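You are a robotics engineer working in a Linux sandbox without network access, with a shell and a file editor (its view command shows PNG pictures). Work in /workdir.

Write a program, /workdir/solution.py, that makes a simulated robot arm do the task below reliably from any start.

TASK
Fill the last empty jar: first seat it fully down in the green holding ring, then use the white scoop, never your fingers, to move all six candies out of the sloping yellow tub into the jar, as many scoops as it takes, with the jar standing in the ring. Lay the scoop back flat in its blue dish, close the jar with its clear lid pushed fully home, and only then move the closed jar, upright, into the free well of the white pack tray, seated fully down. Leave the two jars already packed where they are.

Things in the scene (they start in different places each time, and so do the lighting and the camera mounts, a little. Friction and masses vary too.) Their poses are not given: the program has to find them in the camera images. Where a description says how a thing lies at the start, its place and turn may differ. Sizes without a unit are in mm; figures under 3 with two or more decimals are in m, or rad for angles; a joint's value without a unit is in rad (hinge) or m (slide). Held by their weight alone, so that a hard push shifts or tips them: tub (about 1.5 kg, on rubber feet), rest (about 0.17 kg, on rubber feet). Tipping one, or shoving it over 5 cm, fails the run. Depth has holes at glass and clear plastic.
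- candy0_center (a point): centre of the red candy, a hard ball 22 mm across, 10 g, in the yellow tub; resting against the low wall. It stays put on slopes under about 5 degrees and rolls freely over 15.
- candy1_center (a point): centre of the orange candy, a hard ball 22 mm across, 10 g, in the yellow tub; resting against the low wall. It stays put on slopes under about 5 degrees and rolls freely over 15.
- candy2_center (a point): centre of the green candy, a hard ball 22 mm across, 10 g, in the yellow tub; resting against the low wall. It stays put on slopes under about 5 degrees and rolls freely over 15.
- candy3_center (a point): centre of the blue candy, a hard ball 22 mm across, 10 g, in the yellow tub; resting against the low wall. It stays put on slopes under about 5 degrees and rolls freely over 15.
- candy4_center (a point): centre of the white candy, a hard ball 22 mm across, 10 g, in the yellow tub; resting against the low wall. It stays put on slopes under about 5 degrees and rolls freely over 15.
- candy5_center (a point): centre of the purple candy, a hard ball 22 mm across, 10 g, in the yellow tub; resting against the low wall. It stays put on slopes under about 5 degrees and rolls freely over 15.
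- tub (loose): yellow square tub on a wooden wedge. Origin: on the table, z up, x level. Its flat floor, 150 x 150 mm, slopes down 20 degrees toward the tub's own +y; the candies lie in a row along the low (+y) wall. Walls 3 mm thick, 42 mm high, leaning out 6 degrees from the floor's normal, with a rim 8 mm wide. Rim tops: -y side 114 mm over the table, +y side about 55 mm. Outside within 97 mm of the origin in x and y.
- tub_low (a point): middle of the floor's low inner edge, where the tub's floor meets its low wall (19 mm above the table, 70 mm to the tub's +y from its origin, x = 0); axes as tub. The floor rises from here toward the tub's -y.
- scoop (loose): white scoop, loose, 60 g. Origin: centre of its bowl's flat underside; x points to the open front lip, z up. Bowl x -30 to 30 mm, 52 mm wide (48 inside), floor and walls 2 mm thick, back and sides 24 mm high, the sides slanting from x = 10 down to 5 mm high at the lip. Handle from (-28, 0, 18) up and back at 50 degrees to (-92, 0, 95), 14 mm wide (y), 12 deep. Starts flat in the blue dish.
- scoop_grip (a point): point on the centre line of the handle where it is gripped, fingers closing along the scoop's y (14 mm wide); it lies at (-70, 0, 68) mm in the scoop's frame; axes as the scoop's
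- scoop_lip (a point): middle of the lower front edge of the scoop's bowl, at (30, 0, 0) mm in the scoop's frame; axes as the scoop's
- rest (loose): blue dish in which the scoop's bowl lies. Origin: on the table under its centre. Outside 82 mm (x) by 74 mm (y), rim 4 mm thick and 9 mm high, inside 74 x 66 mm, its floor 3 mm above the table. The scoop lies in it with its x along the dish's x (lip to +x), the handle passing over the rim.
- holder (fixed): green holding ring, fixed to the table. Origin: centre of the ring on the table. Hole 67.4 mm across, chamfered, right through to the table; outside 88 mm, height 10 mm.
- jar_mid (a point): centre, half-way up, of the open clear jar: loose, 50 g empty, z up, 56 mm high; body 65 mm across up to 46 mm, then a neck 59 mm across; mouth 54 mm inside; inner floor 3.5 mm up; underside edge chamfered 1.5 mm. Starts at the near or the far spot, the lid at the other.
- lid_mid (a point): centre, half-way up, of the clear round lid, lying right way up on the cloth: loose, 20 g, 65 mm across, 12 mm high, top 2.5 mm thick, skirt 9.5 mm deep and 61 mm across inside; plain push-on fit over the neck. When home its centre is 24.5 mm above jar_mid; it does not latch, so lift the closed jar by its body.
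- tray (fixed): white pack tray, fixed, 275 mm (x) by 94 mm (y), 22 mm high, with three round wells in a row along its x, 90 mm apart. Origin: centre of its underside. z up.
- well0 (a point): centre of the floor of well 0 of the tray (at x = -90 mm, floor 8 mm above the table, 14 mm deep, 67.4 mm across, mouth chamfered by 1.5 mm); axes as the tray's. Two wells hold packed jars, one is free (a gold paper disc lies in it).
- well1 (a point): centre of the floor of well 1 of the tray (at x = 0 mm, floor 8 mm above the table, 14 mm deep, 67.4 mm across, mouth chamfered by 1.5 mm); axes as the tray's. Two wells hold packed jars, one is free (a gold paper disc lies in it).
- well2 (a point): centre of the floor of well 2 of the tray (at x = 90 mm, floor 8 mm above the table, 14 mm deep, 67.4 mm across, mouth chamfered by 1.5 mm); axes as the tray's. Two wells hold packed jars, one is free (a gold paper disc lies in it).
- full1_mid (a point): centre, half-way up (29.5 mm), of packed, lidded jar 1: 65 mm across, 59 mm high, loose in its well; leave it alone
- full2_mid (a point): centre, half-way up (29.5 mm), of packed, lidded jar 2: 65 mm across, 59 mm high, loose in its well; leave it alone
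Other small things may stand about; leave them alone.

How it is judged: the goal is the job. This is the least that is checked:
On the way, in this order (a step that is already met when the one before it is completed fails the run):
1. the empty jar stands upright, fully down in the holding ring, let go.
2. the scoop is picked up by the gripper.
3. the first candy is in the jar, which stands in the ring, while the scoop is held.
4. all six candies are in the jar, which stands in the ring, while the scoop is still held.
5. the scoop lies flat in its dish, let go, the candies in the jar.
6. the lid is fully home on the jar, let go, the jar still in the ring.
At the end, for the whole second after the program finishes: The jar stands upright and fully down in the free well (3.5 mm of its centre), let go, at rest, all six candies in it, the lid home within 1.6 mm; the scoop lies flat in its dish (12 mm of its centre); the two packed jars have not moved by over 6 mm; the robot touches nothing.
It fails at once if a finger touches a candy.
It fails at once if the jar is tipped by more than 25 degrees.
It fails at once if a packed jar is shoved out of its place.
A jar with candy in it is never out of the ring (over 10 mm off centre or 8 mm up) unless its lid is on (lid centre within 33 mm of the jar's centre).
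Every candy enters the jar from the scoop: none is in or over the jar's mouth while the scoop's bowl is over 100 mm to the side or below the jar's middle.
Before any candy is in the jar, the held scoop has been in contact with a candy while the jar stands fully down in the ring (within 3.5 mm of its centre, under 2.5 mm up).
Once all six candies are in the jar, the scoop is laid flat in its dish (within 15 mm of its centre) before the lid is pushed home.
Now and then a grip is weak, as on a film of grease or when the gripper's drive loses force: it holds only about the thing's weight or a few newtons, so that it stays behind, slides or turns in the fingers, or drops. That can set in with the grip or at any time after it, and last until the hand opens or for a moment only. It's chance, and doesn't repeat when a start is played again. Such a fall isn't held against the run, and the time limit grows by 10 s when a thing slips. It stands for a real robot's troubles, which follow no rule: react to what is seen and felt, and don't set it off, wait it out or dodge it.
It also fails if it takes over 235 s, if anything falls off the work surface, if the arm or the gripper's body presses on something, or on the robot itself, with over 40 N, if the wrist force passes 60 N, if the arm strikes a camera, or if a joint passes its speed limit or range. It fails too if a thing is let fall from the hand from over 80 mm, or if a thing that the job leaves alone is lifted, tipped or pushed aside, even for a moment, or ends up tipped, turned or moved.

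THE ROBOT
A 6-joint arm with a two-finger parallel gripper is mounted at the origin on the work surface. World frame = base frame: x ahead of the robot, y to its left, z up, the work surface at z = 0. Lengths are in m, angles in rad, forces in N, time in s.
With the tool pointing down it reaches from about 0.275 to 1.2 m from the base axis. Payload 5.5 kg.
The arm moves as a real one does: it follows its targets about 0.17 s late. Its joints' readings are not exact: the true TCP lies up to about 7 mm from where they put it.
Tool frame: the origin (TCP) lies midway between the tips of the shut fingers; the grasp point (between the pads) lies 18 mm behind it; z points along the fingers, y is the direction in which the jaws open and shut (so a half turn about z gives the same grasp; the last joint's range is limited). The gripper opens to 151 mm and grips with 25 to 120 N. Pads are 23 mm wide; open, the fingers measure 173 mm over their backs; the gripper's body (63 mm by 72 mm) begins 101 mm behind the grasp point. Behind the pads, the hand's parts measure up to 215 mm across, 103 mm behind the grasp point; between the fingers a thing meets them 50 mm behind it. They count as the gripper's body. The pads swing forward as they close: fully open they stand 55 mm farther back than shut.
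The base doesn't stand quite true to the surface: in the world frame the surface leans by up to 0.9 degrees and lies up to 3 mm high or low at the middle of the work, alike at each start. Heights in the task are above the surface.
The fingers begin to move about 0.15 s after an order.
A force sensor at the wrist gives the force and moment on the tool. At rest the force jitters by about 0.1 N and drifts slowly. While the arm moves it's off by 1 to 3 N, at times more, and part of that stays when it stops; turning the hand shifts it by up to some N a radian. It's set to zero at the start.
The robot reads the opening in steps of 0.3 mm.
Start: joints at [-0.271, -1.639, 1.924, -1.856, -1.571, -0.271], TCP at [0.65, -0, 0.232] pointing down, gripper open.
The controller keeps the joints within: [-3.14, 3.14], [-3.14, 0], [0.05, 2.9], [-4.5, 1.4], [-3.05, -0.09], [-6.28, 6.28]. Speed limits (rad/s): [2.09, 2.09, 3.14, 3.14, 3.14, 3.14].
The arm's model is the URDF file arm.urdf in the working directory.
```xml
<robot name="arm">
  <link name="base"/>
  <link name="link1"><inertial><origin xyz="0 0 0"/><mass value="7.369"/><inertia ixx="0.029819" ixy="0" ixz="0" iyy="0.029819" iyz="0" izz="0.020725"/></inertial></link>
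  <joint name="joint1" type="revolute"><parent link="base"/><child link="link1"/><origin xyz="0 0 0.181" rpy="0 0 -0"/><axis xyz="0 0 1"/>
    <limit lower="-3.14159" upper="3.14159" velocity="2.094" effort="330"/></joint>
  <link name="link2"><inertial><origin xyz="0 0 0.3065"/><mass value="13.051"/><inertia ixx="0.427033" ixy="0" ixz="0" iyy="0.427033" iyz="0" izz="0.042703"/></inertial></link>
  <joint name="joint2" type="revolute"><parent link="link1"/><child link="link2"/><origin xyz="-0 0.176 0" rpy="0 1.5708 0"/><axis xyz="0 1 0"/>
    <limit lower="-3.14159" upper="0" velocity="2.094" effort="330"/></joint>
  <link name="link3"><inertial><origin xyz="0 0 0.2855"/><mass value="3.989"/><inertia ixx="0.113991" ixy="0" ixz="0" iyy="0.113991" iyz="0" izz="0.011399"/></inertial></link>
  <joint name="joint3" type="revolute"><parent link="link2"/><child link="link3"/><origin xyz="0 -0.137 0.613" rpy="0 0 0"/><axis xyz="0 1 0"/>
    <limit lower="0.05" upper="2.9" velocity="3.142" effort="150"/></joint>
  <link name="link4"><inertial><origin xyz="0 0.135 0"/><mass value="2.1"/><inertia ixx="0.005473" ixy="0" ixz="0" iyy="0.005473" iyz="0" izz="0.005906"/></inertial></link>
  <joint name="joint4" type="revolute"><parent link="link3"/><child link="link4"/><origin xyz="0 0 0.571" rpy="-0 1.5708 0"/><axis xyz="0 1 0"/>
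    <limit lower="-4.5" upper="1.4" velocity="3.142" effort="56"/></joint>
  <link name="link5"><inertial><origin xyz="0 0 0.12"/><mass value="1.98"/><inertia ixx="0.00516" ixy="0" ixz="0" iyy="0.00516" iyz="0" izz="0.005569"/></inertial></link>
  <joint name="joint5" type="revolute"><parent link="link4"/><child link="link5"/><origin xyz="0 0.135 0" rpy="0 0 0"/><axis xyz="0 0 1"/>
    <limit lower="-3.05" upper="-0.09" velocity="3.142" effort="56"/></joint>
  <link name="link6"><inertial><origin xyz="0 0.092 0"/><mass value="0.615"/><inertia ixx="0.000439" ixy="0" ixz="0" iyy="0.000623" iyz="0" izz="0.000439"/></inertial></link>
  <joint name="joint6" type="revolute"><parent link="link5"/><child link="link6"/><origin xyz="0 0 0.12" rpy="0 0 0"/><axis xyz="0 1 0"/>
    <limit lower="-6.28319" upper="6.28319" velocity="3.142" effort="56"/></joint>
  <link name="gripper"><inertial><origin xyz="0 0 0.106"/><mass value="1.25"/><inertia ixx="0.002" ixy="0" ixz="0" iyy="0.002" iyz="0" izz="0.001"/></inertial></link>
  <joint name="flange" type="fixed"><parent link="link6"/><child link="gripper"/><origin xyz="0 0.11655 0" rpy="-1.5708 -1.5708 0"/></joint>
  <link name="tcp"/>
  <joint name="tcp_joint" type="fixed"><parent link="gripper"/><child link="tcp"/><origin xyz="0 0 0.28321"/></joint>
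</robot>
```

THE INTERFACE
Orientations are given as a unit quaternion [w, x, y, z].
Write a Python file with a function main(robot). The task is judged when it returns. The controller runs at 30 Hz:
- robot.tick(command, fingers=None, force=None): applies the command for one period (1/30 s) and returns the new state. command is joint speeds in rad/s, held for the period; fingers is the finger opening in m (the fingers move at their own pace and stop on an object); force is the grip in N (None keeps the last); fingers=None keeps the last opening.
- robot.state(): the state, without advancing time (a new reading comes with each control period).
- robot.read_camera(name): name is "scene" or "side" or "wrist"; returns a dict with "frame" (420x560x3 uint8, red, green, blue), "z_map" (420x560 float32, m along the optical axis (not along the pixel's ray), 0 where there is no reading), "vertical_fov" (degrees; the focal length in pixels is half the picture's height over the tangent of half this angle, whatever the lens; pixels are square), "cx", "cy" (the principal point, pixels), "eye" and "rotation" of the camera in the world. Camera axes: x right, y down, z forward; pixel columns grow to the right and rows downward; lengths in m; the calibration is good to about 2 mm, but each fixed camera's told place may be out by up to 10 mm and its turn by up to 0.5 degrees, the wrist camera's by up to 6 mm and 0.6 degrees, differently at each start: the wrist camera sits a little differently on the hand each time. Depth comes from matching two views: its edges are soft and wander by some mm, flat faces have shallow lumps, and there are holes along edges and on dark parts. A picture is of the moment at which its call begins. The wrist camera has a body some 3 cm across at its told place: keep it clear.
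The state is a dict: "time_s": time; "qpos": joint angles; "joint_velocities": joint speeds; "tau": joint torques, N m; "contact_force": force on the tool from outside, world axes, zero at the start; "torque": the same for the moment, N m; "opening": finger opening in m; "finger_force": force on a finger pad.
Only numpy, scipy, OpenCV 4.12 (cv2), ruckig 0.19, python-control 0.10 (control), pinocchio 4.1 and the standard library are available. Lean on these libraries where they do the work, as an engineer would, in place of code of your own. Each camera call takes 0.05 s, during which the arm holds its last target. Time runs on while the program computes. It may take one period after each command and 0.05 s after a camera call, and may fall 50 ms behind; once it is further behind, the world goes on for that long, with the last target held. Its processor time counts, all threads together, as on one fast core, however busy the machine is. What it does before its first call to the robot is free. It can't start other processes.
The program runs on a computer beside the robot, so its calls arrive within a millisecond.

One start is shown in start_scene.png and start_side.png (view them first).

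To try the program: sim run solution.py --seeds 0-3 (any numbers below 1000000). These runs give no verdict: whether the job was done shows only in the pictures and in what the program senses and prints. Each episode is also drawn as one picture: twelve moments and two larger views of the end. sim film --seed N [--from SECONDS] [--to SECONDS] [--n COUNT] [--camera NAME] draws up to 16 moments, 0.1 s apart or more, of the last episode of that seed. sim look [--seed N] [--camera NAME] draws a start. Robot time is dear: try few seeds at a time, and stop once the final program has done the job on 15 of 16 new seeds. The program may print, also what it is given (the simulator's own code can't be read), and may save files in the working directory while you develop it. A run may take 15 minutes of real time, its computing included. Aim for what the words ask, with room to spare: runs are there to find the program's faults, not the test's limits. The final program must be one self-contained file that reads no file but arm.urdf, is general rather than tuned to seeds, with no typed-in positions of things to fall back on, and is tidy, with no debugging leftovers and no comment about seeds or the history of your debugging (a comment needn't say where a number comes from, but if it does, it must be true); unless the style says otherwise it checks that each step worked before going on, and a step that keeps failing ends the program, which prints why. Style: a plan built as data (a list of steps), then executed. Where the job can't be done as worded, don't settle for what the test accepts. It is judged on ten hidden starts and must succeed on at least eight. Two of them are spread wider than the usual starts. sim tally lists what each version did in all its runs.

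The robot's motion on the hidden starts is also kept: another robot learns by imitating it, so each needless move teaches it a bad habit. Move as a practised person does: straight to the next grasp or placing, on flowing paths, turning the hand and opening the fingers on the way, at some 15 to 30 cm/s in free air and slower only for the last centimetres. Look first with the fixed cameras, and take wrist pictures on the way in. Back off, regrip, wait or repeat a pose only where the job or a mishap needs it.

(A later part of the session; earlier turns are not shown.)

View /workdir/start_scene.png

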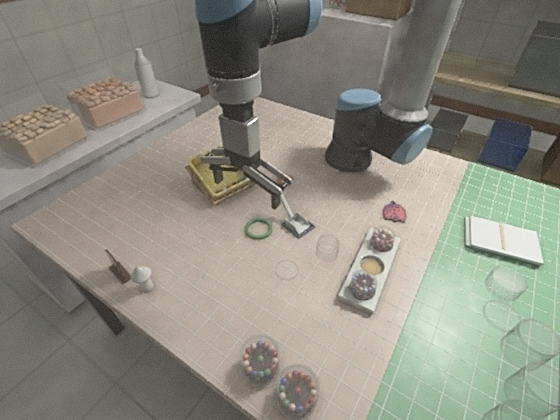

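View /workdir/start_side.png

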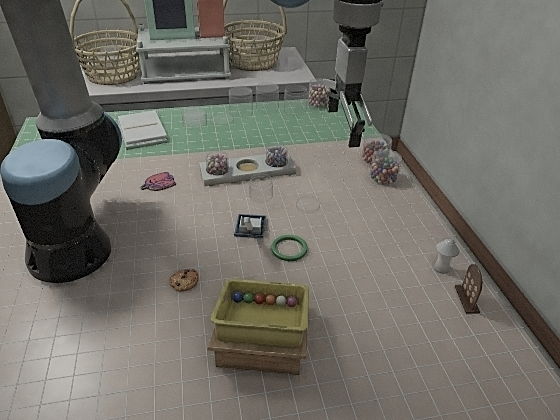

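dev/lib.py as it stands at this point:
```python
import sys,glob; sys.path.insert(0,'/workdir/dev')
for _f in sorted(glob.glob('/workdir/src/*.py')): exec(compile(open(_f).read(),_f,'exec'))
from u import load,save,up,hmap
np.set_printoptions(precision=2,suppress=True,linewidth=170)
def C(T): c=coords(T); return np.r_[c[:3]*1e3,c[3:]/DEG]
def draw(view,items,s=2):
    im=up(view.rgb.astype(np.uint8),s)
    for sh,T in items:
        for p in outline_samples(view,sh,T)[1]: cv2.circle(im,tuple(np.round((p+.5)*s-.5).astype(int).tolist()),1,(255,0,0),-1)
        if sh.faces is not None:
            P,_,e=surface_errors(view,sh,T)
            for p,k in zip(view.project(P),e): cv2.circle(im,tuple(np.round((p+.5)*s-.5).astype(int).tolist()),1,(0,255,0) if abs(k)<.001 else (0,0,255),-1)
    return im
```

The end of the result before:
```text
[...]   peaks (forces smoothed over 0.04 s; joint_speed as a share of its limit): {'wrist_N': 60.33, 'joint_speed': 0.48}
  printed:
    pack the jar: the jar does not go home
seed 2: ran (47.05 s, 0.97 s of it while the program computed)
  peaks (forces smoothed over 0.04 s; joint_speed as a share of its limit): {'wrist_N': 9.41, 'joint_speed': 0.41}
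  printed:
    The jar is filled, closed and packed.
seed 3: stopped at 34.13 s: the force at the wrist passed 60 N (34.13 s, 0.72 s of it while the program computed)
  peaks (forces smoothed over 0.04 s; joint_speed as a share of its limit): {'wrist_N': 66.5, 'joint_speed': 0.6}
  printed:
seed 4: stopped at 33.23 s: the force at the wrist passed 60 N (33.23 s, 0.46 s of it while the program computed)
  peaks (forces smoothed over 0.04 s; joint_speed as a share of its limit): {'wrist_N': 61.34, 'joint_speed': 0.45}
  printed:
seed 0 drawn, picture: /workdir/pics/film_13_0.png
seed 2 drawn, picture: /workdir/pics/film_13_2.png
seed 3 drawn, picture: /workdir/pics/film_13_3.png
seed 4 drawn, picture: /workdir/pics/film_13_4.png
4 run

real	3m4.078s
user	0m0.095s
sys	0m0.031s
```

```bash
cd /workdir; for s in 0 3 4; do echo == $s; python3 dev/rep.py $s 27 99 2>&1; cp pics/a.png pics/a$s.png; cp pics/b.png pics/b$s.png; done; python3 -c "
import cv2,numpy as np
cv2.imwrite('pics/a.png',np.vstack([cv2.imread(f'pics/a{s}.png')[:650] for s in (0,3,4)]));cv2.imwrite('pics/b.png',np.vstack([cv2.imread(f'pics/b{s}.png') for s in (0,3,4)]))"
```

View /workdir/pics/a.png

View /workdir/pics/b.png

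```text
== 0
29.04 pour []
30.54     pic14 SCOOP [606.9 -65.1  95.8  75.2 -11.2  -0.3] d[-0.2  0.3 -0.1] 0.84 0.75
30.54     pic14 JAR_IN_RING [629.4  31.3   1.8  75.   -0.3  -0.4] d[0.3 0.8 0. ] 1.00 1.00
30.62   in_hand [60.9, -0.0, -66.1, -0.3, 7.7, -0.8]
30.62 candies [[-16.6, -12.6], [-16.1, 11.9]]
32.52 candies []
32.52 put ['scoop', 'dish']
33.74   in_hand [60.1, -0.3, -66.5, -0.9, 8.3, -0.5]
33.74     pic16 SCOOP [ 560.5 -146.6   65.3   87.5    0.6   -0.1] d[ 0.3 -0.7 -0.5] 0.83 0.90
33.74     pic16 DISH [ 560.5 -149.     1.    88.2   -0.3   -0.6] d[ 1.5 -0.3  0. ] 0.83 0.83
34.19 press_home []
35.23   pressed True [-0.0, 0.0, -0.3] [0.2, 0.1, 1.9]
35.23 let_go []
35.52 pick ['lid', 'jar']
35.52     pic17 SCOOP [ 560.8 -148.2    4.1   88.1   -0.5   -1.5] d[0.4 0.8 0.4] 0.91 0.91
37.84     pic18 LID [664.3 153.3   5.7 121.5   0.1  -1.2] d[1.2 3.5 0.1] 1.00 1.00
38.49 grasp []
38.89 put ['lid', 'jar']
39.89   in_hand [0.7, -0.0, 4.3, 0.0, 0.0, 0.0]
39.89     pic19 LID [633.1  46.3 105.5 150.    0.1  -1. ] d[-0.6  0.3 -0. ] 0.79 0.79
39.89     pic19 SEATED_JAR [631.6  34.    4.1 154.    0.6  -1. ] d[2.2 2.7 0.1] 0.48 0.48
40.38 press_home []
41.44   pressed True [-0.1, -0.0, 0.5] [-0.8, 0.4, 5.1]
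41.44 let_go []
41.74 pick ['jar', 'well']
41.74     pic20 CLOSED_JAR [631.8  33.9   4.   75.   -0.9  -0.8] d[ 0.3 -0.1  0. ] 1.00 1.00
42.36 grasp []
42.73 put ['jar', 'well']
44.39   in_hand [1.4, 0.0, -14.2, 0.0, -0.0, -0.0]
44.39     pic21 CLOSED_JAR [480.7 292.2  70.8 154.    0.2  -0.7] d[-1.3  0.6 -0. ] 0.79 0.79
44.39     pic21 DISC [480.1 301.   13.7  -6.   -0.9   1. ] d[3.2 1.  0.1] 0.51 0.51
44.71 press_home []
47.84   pressed False [0.6, 0.1, 11.4] [-1.3, 0.5, 6.5]
47.84 recover []
gaps []
== 3
27.38     pic14 SCOOP [ 558.3 -193.8   90.9  108.5  -12.4   -0.5] d[-0.3  0.2 -0. ] 0.85 0.73
27.38     pic14 JAR_IN_RING [ 575.5 -109.8   -0.3  108.5   -0.1   -0.5] d[-0.   0.8  0. ] 1.00 1.00
27.47   in_hand [68.6, 0.2, -55.2, -0.3, 1.6, 1.3]
27.47 candies [[-16.5, 12.5], [-16.1, -8.7]]
29.33 candies []
29.33 put ['scoop', 'dish']
30.38   in_hand [68.7, 0.3, -55.7, -0.2, 2.0, 1.0]
30.38     pic16 SCOOP [575.3  17.4  67.6  80.7   0.5  -0.7] d[-0.   0.2 -0.5] 0.89 0.88
30.38     pic16 DISH [577.3  22.    2.1  80.8  -0.5  -0.6] d[ 2.  -0.9  0. ] 0.68 0.68
30.83 press_home []
31.87   pressed True [-0.0, 0.0, -0.3] [-0.6, -0.4, 1.7]
31.87 let_go []
32.17     pic17 SCOOP [578.1  22.4   5.6  79.1  -0.8  -0.5] d[0.9 0.4 0.4] 0.91 0.87
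32.25 pick ['lid', 'jar']
33.68     pic18 LID [610.1 133.4   4.   27.   -0.9   0.4] d[1.  1.7 0. ] 0.82 0.82
gaps []
== 4
28.54 candies []
28.54 put ['scoop', 'dish']
29.62   in_hand [68.6, 2.8, -54.9, 1.8, 1.5, 0.3]
29.62     pic16 SCOOP [506.1 -15.5  66.5  87.4   0.5  -1.9] d[-1.5  0.6 -0.4] 0.68 0.89
29.62     pic16 DISH [502.6 -17.9   1.2  86.9  -0.3  -0.6] d[ 1.3 -3.  -0. ] 0.54 0.54
30.07 press_home []
30.98   pressed True [0.0, 0.0, 0.2] [-0.3, 0.1, 1.6]
30.98 let_go []
31.27 pick ['lid', 'jar']
31.27     pic17 SCOOP [503.8 -18.1   4.4  85.5  -0.4  -1.5] d[ 1.2 -0.2  0.3] 0.79 0.88
32.76     pic18 LID [473.8  94.5   2.3  52.6  -0.8  -0.3] d[-0.7  1.3  0. ] 0.82 0.82
gaps []
```

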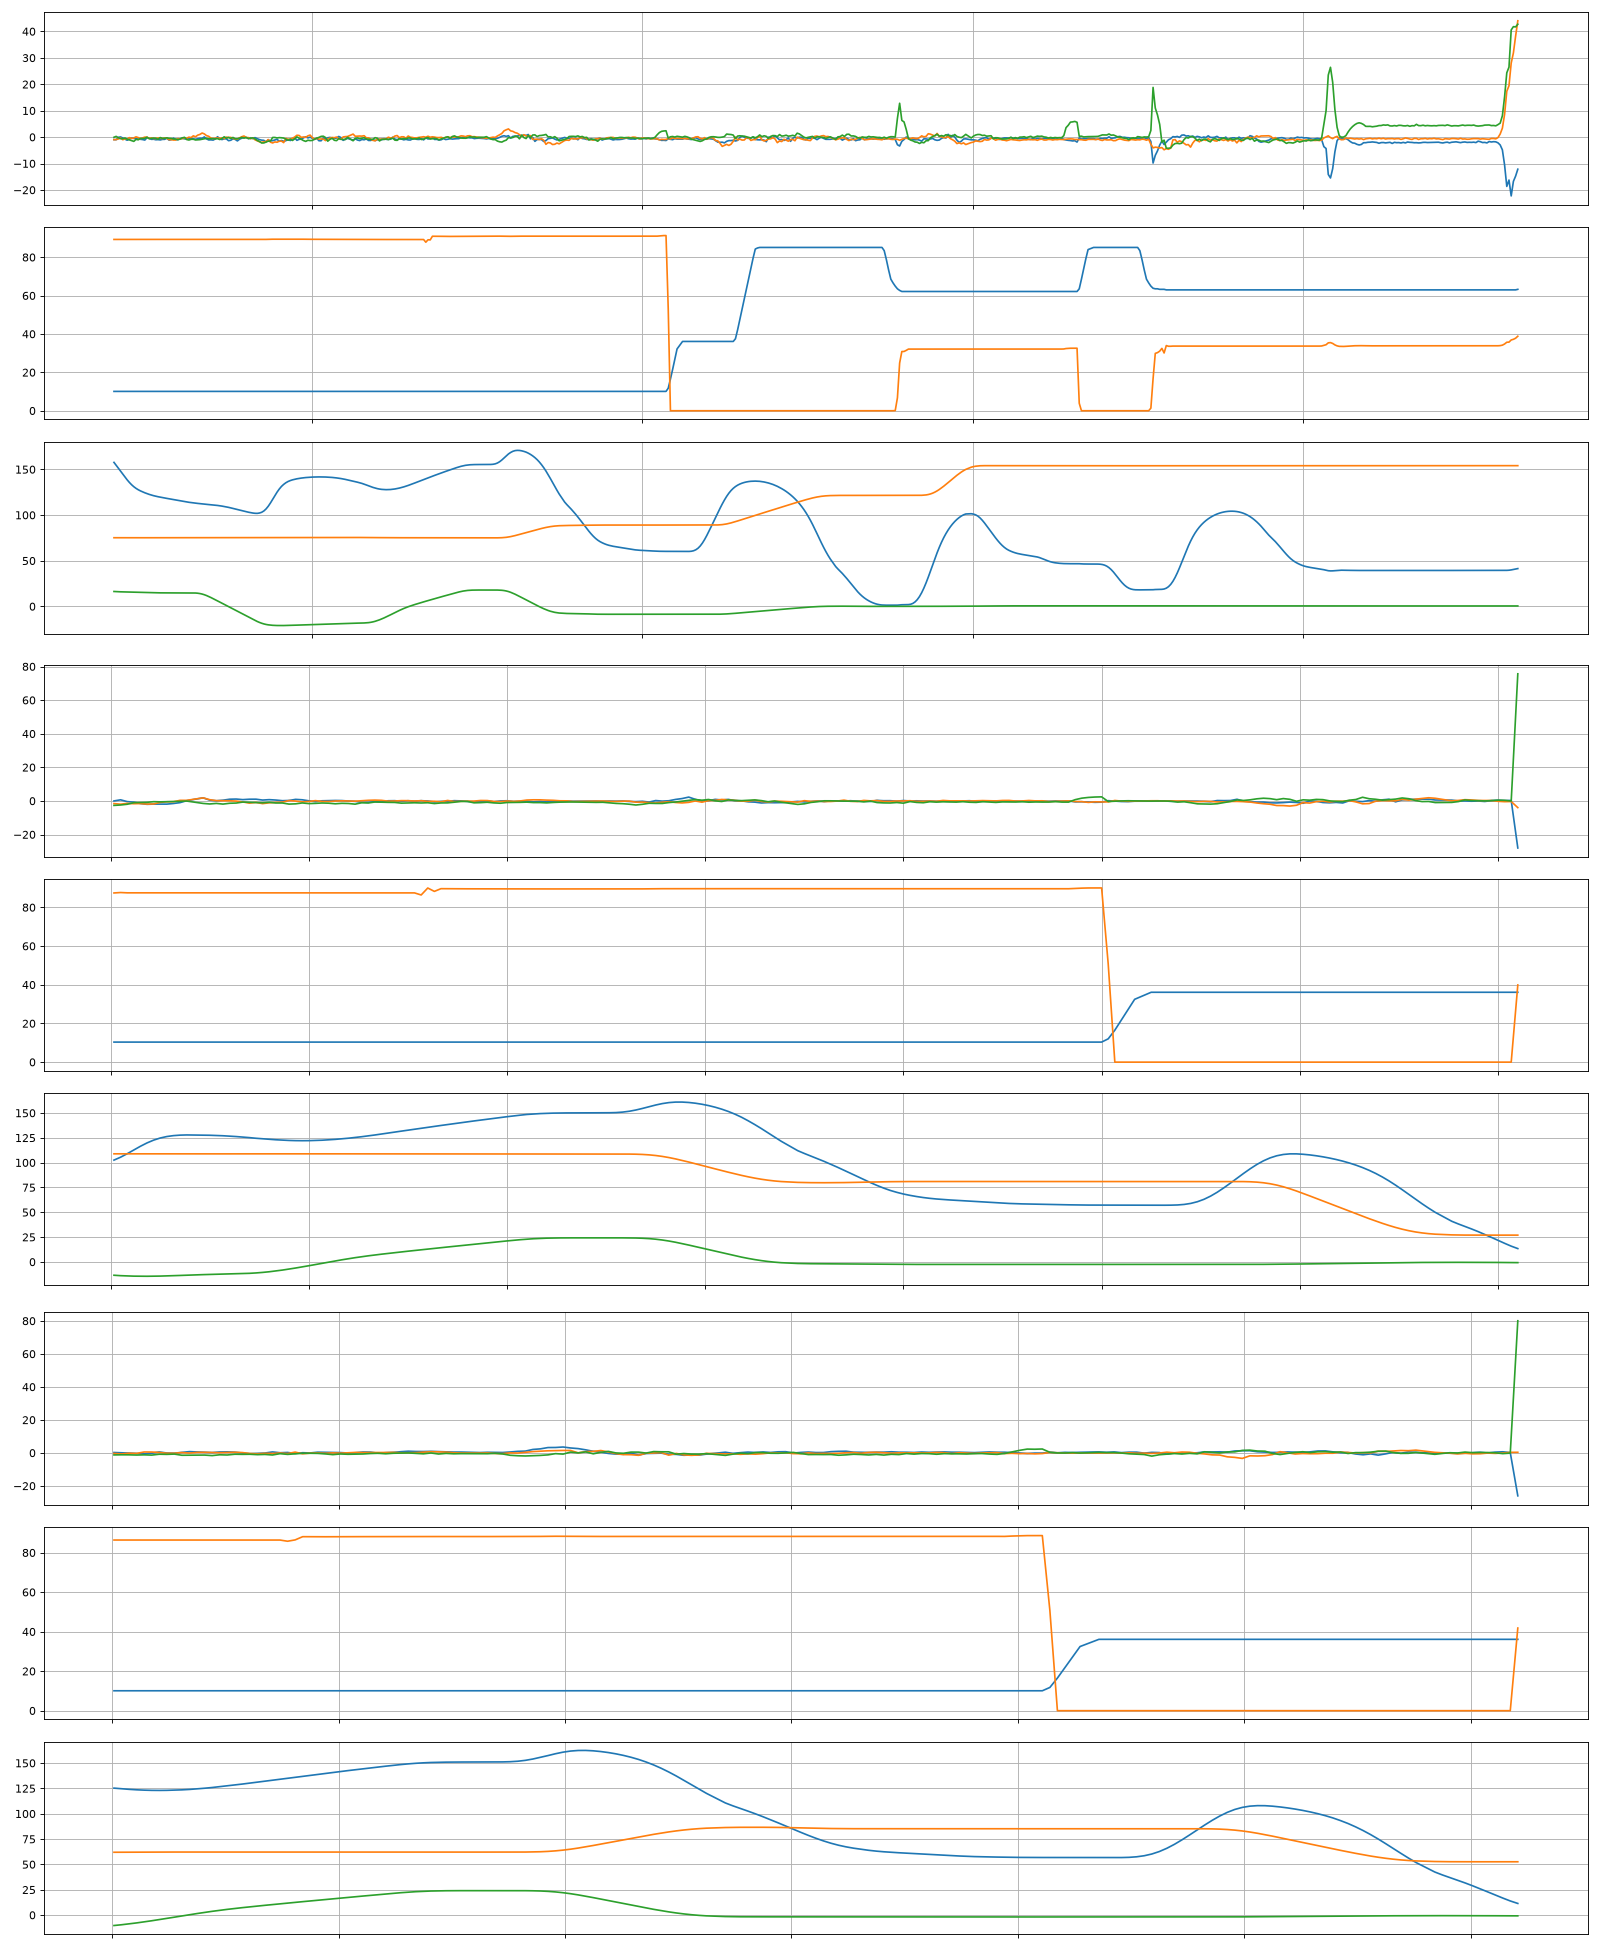

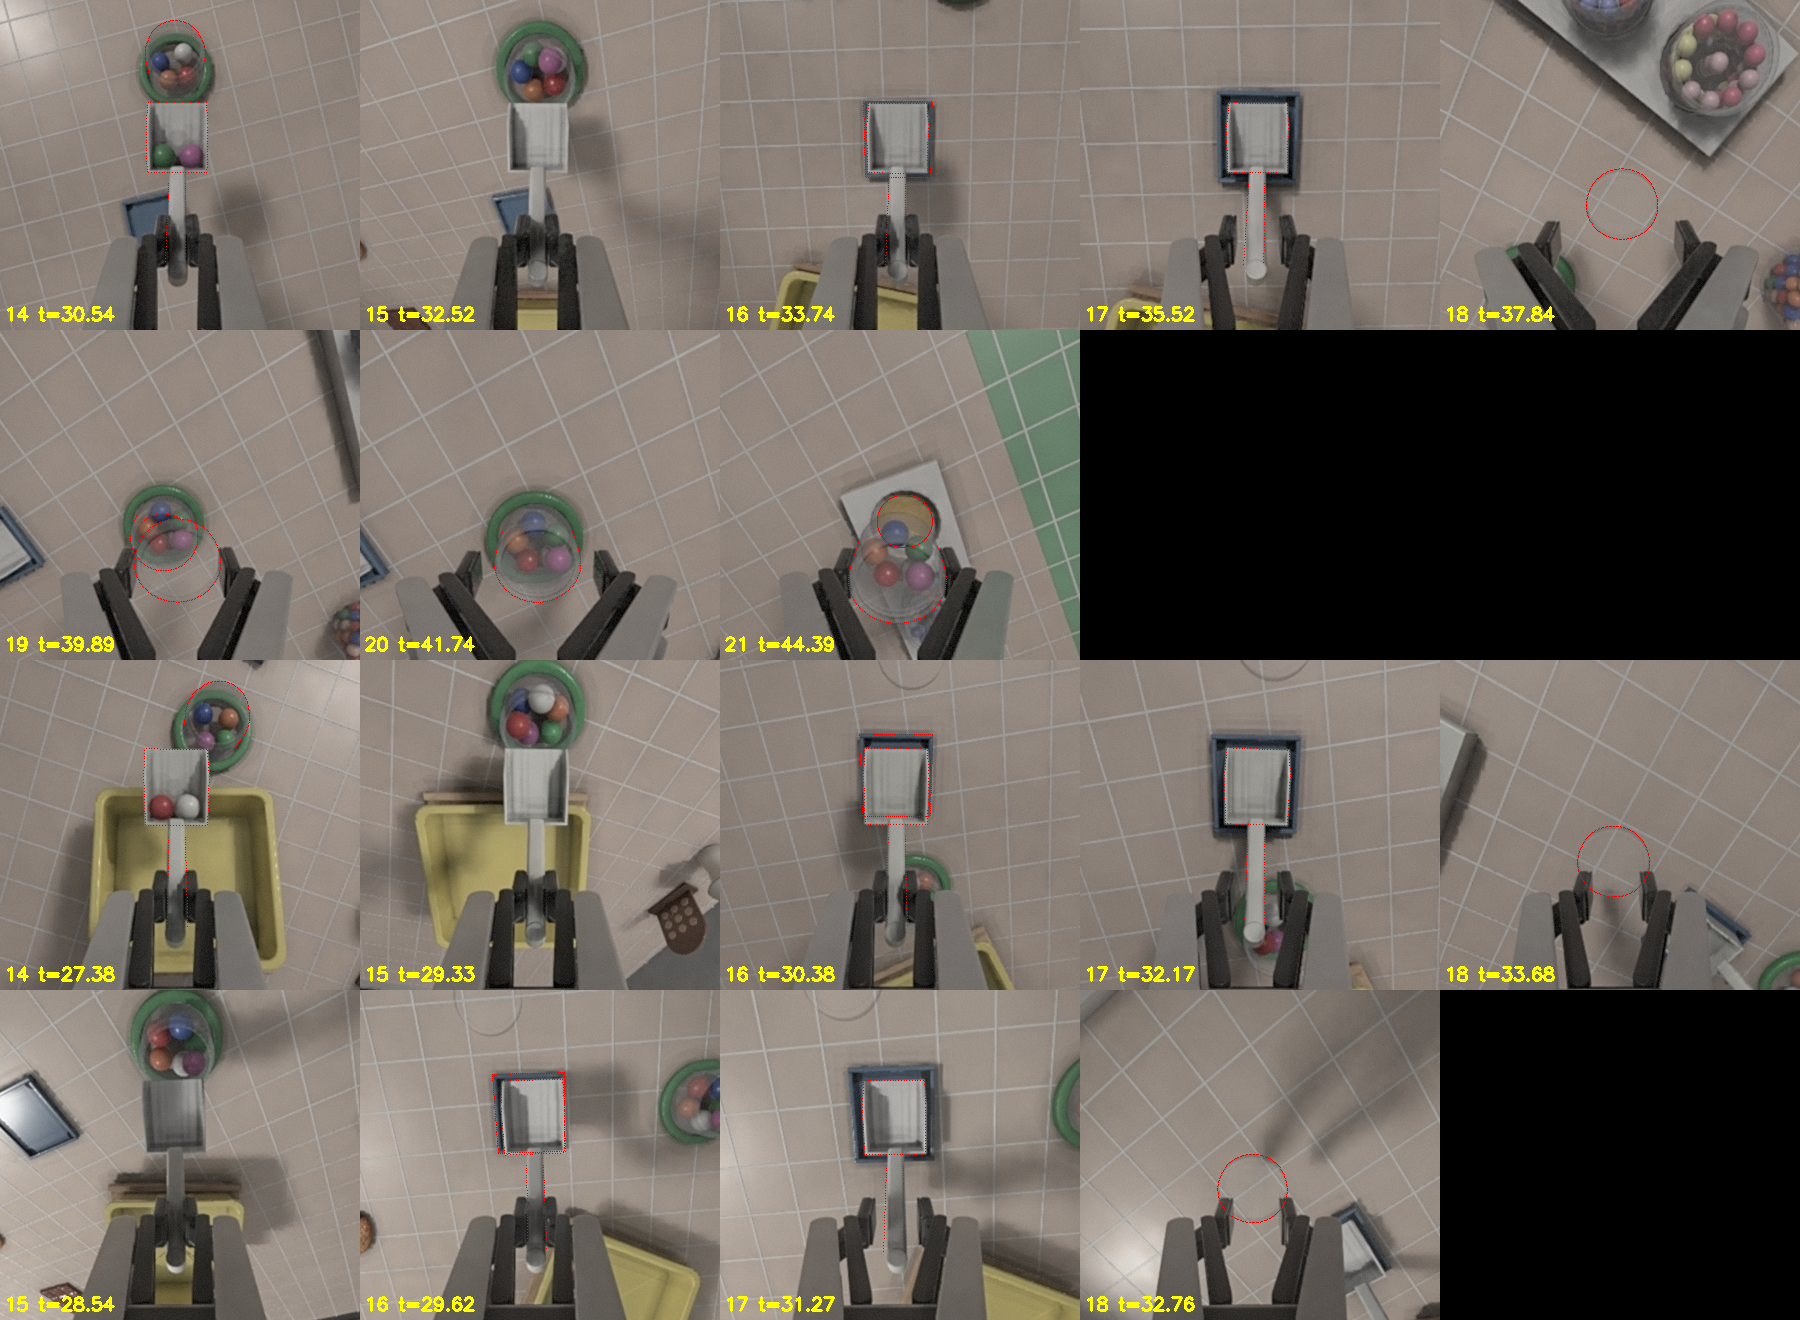

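```bash
cd /workdir; for s in 0 2 3 4; do echo == $s; python3 dev/rep.py $s | grep -E "in_hand|pressed|candies \[\[|DISC|CLOSED|SEATED"; done; python3 dev/rep.py 0 7 30 >/dev/null
cat > dev/t4.py <<'E'
from lib import *
import matplotlib; matplotlib.use('Agg'); import matplotlib.pyplot as plt
fig,ax=plt.subplots(3,3,figsize=(18,20))
for i,s in enumerate((0,1,2)):
    L,P,EV=load(f'data/r{s}.pkl');p=P[21];v=View(p,p['camera'])
    for a,im in zip(ax[i],[p['frame'],v.gold,np.where(v.depth>0,v.depth,np.nan)]):
        a.imshow(im)
        for f in p['fits']:a.plot(*outline_samples(v,globals()[f[0]],f[2])[1].T,'r.',ms=2)
        a.plot(*v.project(moved(f[2],circle(35.2,14))).T,'c.',ms=2)
        a.set_xlim(210,350);a.set_ylim(310,140)
    ax[i,2].images[0].set_clim(.26,.31)
plt.tight_layout();plt.savefig('pics/c.png',dpi=80)
L,P,EV=load('data/r0.pkl')
for l in L:
    if 44.9<l['time_s']<45.8 or 47.7<l['time_s']<47.85:print(round(l['time_s'],2),l['contact_force'],l['torque'],l['torque']-np.cross([0,0,-.414],l['contact_force']))
E
python3 dev/t4.py
```

View /workdir/pics/c.png

View /workdir/pics/a.png

```text
== 0
4.22   in_hand [0.6, 0.0, -14.2, 0.0, 0.0, 0.0]
5.49   pressed True [-0.0, 0.1, 0.5] [-0.5, -0.0, 3.5]
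10.41   in_hand [69.2, -0.1, -53.7, -0.2, 0.6, -0.8]
10.41 candies [[-10.1, 12.6], [-9.8, -11.4], [-10.6, -33.5], [-9.8, 59.4], [-9.8, 36.5], [-9.9, -57.0]]
14.76   in_hand [63.1, -0.2, -63.8, -0.1, 6.1, -1.1]
14.76 candies [[-16.4, -11.8], [-16.2, 10.3]]
18.57   in_hand [61.9, -0.1, -64.7, -0.3, 6.8, -0.7]
18.66 candies [[-10.1, 8.5], [-10.4, -36.0], [-9.8, -57.7], [-10.5, -13.1]]
22.64   in_hand [62.3, 0.0, -64.9, -0.3, 6.7, -0.7]
22.64 candies [[-16.6, -12.5], [-16.4, 9.4]]
26.56   in_hand [60.7, -0.3, -65.8, -0.4, 7.8, -0.8]
26.64 candies [[-10.4, -39.4], [-10.8, -61.2]]
30.62   in_hand [60.9, -0.0, -66.1, -0.3, 7.7, -0.8]
30.62 candies [[-16.6, -12.6], [-16.1, 11.9]]
33.74   in_hand [60.1, -0.3, -66.5, -0.9, 8.3, -0.5]
35.23   pressed True [-0.0, 0.0, -0.3] [0.2, 0.1, 1.9]
39.89   in_hand [0.7, -0.0, 4.3, 0.0, 0.0, 0.0]
39.89     pic19 SEATED_JAR [631.6  34.    4.1 154.    0.6  -1. ] d[2.2 2.7 0.1] 0.48 0.48
41.44   pressed True [-0.1, -0.0, 0.5] [-0.8, 0.4, 5.1]
41.74     pic20 CLOSED_JAR [631.8  33.9   4.   75.   -0.9  -0.8] d[ 0.3 -0.1  0. ] 1.00 1.00
44.39   in_hand [1.4, 0.0, -14.2, 0.0, -0.0, -0.0]
44.39     pic21 CLOSED_JAR [480.7 292.2  70.8 154.    0.2  -0.7] d[-1.3  0.6 -0. ] 0.79 0.79
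44.39     pic21 DISC [480.1 301.   13.7  -6.   -0.9   1. ] d[3.2 1.  0.1] 0.51 0.51
47.84   pressed False [0.6, 0.1, 11.4] [-1.3, 0.5, 6.5]
== 2
5.05   in_hand [-0.4, 0.0, -14.2, 0.0, 0.0, 0.0]
6.32   pressed True [0.0, 0.1, 0.4] [-0.6, 0.1, 4.0]
11.33   in_hand [68.8, -0.4, -53.1, -0.3, 0.8, -0.3]
11.33 candies [[-9.7, 38.2], [-9.4, -32.3], [-9.5, 14.8], [-9.5, 60.7], [-9.6, -54.9], [-9.4, -9.2]]
14.98   in_hand [69.3, -0.5, -53.2, -0.7, 0.6, -0.6]
14.98 candies [[-16.5, 12.2], [-16.4, -9.2]]
18.33   in_hand [68.4, -0.7, -53.8, -0.4, 1.4, -0.8]
18.42 candies [[-10.2, 60.6], [-9.4, 38.8], [-9.7, -35.5], [-9.5, -56.4]]
21.93   in_hand [68.8, -0.5, -54.1, -0.8, 1.3, -0.6]
21.93 candies [[-16.2, -9.3], [-16.4, 12.0]]
25.45   in_hand [68.1, -0.4, -54.6, -0.6, 2.1, -0.0]
25.53 candies [[-9.3, 39.9], [-10.0, 61.5]]
29.2   in_hand [68.4, -0.6, -54.8, -0.5, 2.0, -0.7]
29.2 candies [[-16.3, -8.8], [-16.2, 12.2]]
32.67   in_hand [68.3, -0.6, -55.0, -0.4, 2.2, -0.2]
34.02   pressed True [0.0, 0.0, 0.2] [-0.2, -0.2, 2.1]
38.32     pic19 SEATED_JAR [701.3 -81.4   2.1  30.   -0.7   0.1] d[-0.  -0.3 -0. ] 0.54 0.54
38.4   in_hand [0.3, 0.0, 4.3, 0.0, 0.0, -0.0]
39.7   pressed True [-0.0, -0.0, 1.0] [-1.1, -0.3, 5.6]
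40.0     pic20 CLOSED_JAR [701.4 -81.9   2.4  76.4  -0.5  -0.4] d[ 0.1 -0.5 -0. ] 0.97 0.97
42.98     pic21 CLOSED_JAR [538.8 242.5  68.9  30.   -0.7   0.3] d[0.2 0.1 0. ] 0.72 0.72
42.98     pic21 DISC [ 537.   249.7   12.2 -170.     0.8   -0.6] d[1.8 0.7 0. ] 0.46 0.46
43.07   in_hand [0.3, 0.0, -14.2, 0.0, 0.0, 0.0]
44.5   pressed True [-0.1, 0.0, 0.3] [-2.2, -0.7, 5.2]
44.77     pic22 CLOSED_JAR [537.3 249.2  12.4  30.   -1.    0.3] d[ 0.4 -0.5 -0. ] 0.82 0.82
== 3
6.65   in_hand [0.6, 0.0, -14.2, 0.0, 0.0, 0.0]
8.0   pressed True [0.0, 0.0, 0.5] [-0.6, 0.7, 3.1]
12.27   in_hand [69.8, 0.2, -53.4, -0.1, 0.4, 1.0]
12.35 candies [[-10.1, -54.2], [-10.4, -7.9], [-9.9, 62.6], [-10.1, -29.4], [-10.1, 14.9], [-9.7, 38.5]]
15.53   in_hand [70.0, 0.3, -53.6, -0.0, 0.5, 1.1]
15.53 candies [[-16.4, -10.8], [-16.3, 12.6]]
18.35   in_hand [68.8, 0.1, -54.4, 0.2, 1.2, 0.8]
18.43 candies [[-9.6, 38.9], [-10.2, 62.7], [-10.5, -4.7], [-9.4, 17.0]]
21.33   in_hand [69.1, 0.2, -54.4, 0.0, 1.0, 1.1]
21.33 candies [[-16.6, 12.4], [-16.3, -8.5]]
24.27   in_hand [68.3, 0.0, -55.2, -0.1, 1.7, 1.0]
24.35 candies [[-10.7, 43.2], [-9.4, 64.7]]
27.47   in_hand [68.6, 0.2, -55.2, -0.3, 1.6, 1.3]
27.47 candies [[-16.5, 12.5], [-16.1, -8.7]]
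30.38   in_hand [68.7, 0.3, -55.7, -0.2, 2.0, 1.0]
31.87   pressed True [-0.0, 0.0, -0.3] [-0.6, -0.4, 1.7]
== 4
4.14   in_hand [0.2, 0.0, -14.2, 0.0, -0.0, 0.0]
5.44   pressed True [0.0, 0.0, 0.4] [-0.8, 0.3, 4.1]
10.03   in_hand [68.8, 1.4, -53.1, -0.7, 0.7, 2.3]
10.03 candies [[-10.1, 61.2], [-10.6, 36.8], [-10.6, -10.5], [-10.2, -34.6], [-10.2, 12.9], [-10.3, -57.9]]
13.64   in_hand [69.3, 1.2, -53.2, -1.1, 0.5, 2.4]
13.64 candies [[-15.9, -12.9], [-15.9, 12.3]]
16.76   in_hand [67.8, 1.5, -53.8, 0.8, 1.4, 1.2]
16.84 candies [[-10.5, 37.1], [-10.6, 61.0], [-10.4, 13.6], [-10.4, -9.9]]
20.04   in_hand [68.4, 1.3, -53.9, 0.1, 1.0, 1.3]
20.04 candies [[-16.0, 12.1], [-16.1, -10.2]]
23.31   in_hand [68.0, 1.5, -54.6, 0.3, 1.7, 1.6]
23.39 candies [[-10.4, 37.6], [-10.6, 60.0]]
26.71   in_hand [68.2, 1.3, -54.6, -0.1, 1.5, 1.5]
26.71 candies [[-16.2, -9.8], [-15.8, 12.3]]
29.62   in_hand [68.6, 2.8, -54.9, 1.8, 1.5, 0.3]
30.98   pressed True [0.0, 0.0, 0.2] [-0.3, 0.1, 1.6]
44.91 [ 0.01 -0.81 -1.43] [-0.1   0.05  0.  ] [0.23 0.05 0.  ]
44.94 [-0.21 -1.01 -1.89] [-0.09  0.04  0.01] [ 0.33 -0.05  0.01]
44.98 [-0.11 -1.08 -1.65] [-0.09  0.05  0.01] [0.36 0.01 0.01]
45.01 [-0.33 -1.28 -1.37] [-0.08  0.06  0.  ] [ 0.45 -0.08  0.  ]
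45.04 [-0.25 -1.03 -1.48] [-0.09  0.06  0.  ] [ 0.34 -0.04  0.  ]
45.08 [-0.4  -1.28 -1.05] [-0.07  0.07 -0.01] [ 0.46 -0.1  -0.01]
45.11 [-0.67 -1.04 -1.37] [-0.08  0.06  0.  ] [ 0.35 -0.21  0.  ]
45.14 [-0.79 -1.2  -1.23] [-0.08  0.07  0.01] [ 0.42 -0.26  0.01]
45.17 [-0.66 -1.27 -1.  ] [-0.07  0.06  0.  ] [ 0.46 -0.22  0.  ]
45.21 [-0.49 -1.21 -1.1 ] [-0.07  0.07  0.  ] [ 0.43 -0.14  0.  ]
45.24 [-0.65 -1.32 -1.12] [-0.09  0.07 -0.  ] [ 0.46 -0.2  -0.  ]
45.27 [-0.99 -1.13 -0.28] [-0.06  0.18  0.01] [ 0.41 -0.23  0.01]
45.31 [-3.61 -0.33  4.89] [ 0.01  1.09 -0.  ] [ 0.15 -0.4  -0.  ]
45.34 [-4.32  0.07 10.04] [0.27 1.47 0.02] [ 0.25 -0.31  0.02]
45.38 [-14.14   0.48  23.5 ] [0.44 4.99 0.04] [ 0.24 -0.86  0.04]
45.41 [-15.47  -0.18  26.43] [0.03 5.5  0.01] [ 0.11 -0.9   0.01]
45.44 [-11.93  -0.58  20.73] [0.01 4.13 0.01] [ 0.25 -0.8   0.01]
45.48 [-5.59 -0.03 10.44] [0.28 1.69 0.02] [ 0.29 -0.62  0.02]
45.51 [-1.34  0.28  3.7 ] [0.47 0.24 0.05] [ 0.35 -0.32  0.05]
45.54 [-0.26 -0.72  0.48] [ 0.14 -0.05  0.02] [ 0.43 -0.16  0.02]
45.58 [-0.46 -1.   -0.04] [ 0.02 -0.02  0.01] [ 0.43 -0.22  0.01]
45.61 [-0.73 -0.92  0.04] [ 0.04 -0.    0.02] [ 0.42 -0.3   0.02]
45.64 [-0.52 -0.36  0.56] [ 0.08 -0.04  0.02] [ 0.23 -0.26  0.02]
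45.67 [-1.01 -0.55  1.95] [0.09 0.15 0.02] [ 0.32 -0.26  0.02]
45.71 [-1.69 -0.42  3.11] [0.09 0.37 0.01] [ 0.26 -0.33  0.01]
45.74 [-2.2  -0.55  3.99] [ 0.07  0.58 -0.  ] [ 0.3  -0.32 -0.  ]
45.77 [-2.31 -0.71  4.67] [ 0.05  0.73 -0.  ] [ 0.35 -0.23 -0.  ]
47.71 [-2.05 -0.62  4.34] [-0.04  0.49 -0.01] [ 0.22 -0.36 -0.01]
47.74 [-2.   -0.71  4.54] [-0.03  0.51 -0.  ] [ 0.26 -0.32 -0.  ]
47.77 [-2.19 -0.77  4.57] [-0.03  0.51 -0.  ] [ 0.29 -0.4  -0.  ]
47.81 [-1.68 -0.83  4.59] [-0.03  0.51 -0.01] [ 0.32 -0.18 -0.01]
47.84 [-1.85 -0.51  4.36] [-0.04  0.49 -0.  ] [ 0.17 -0.27 -0.  ]
```

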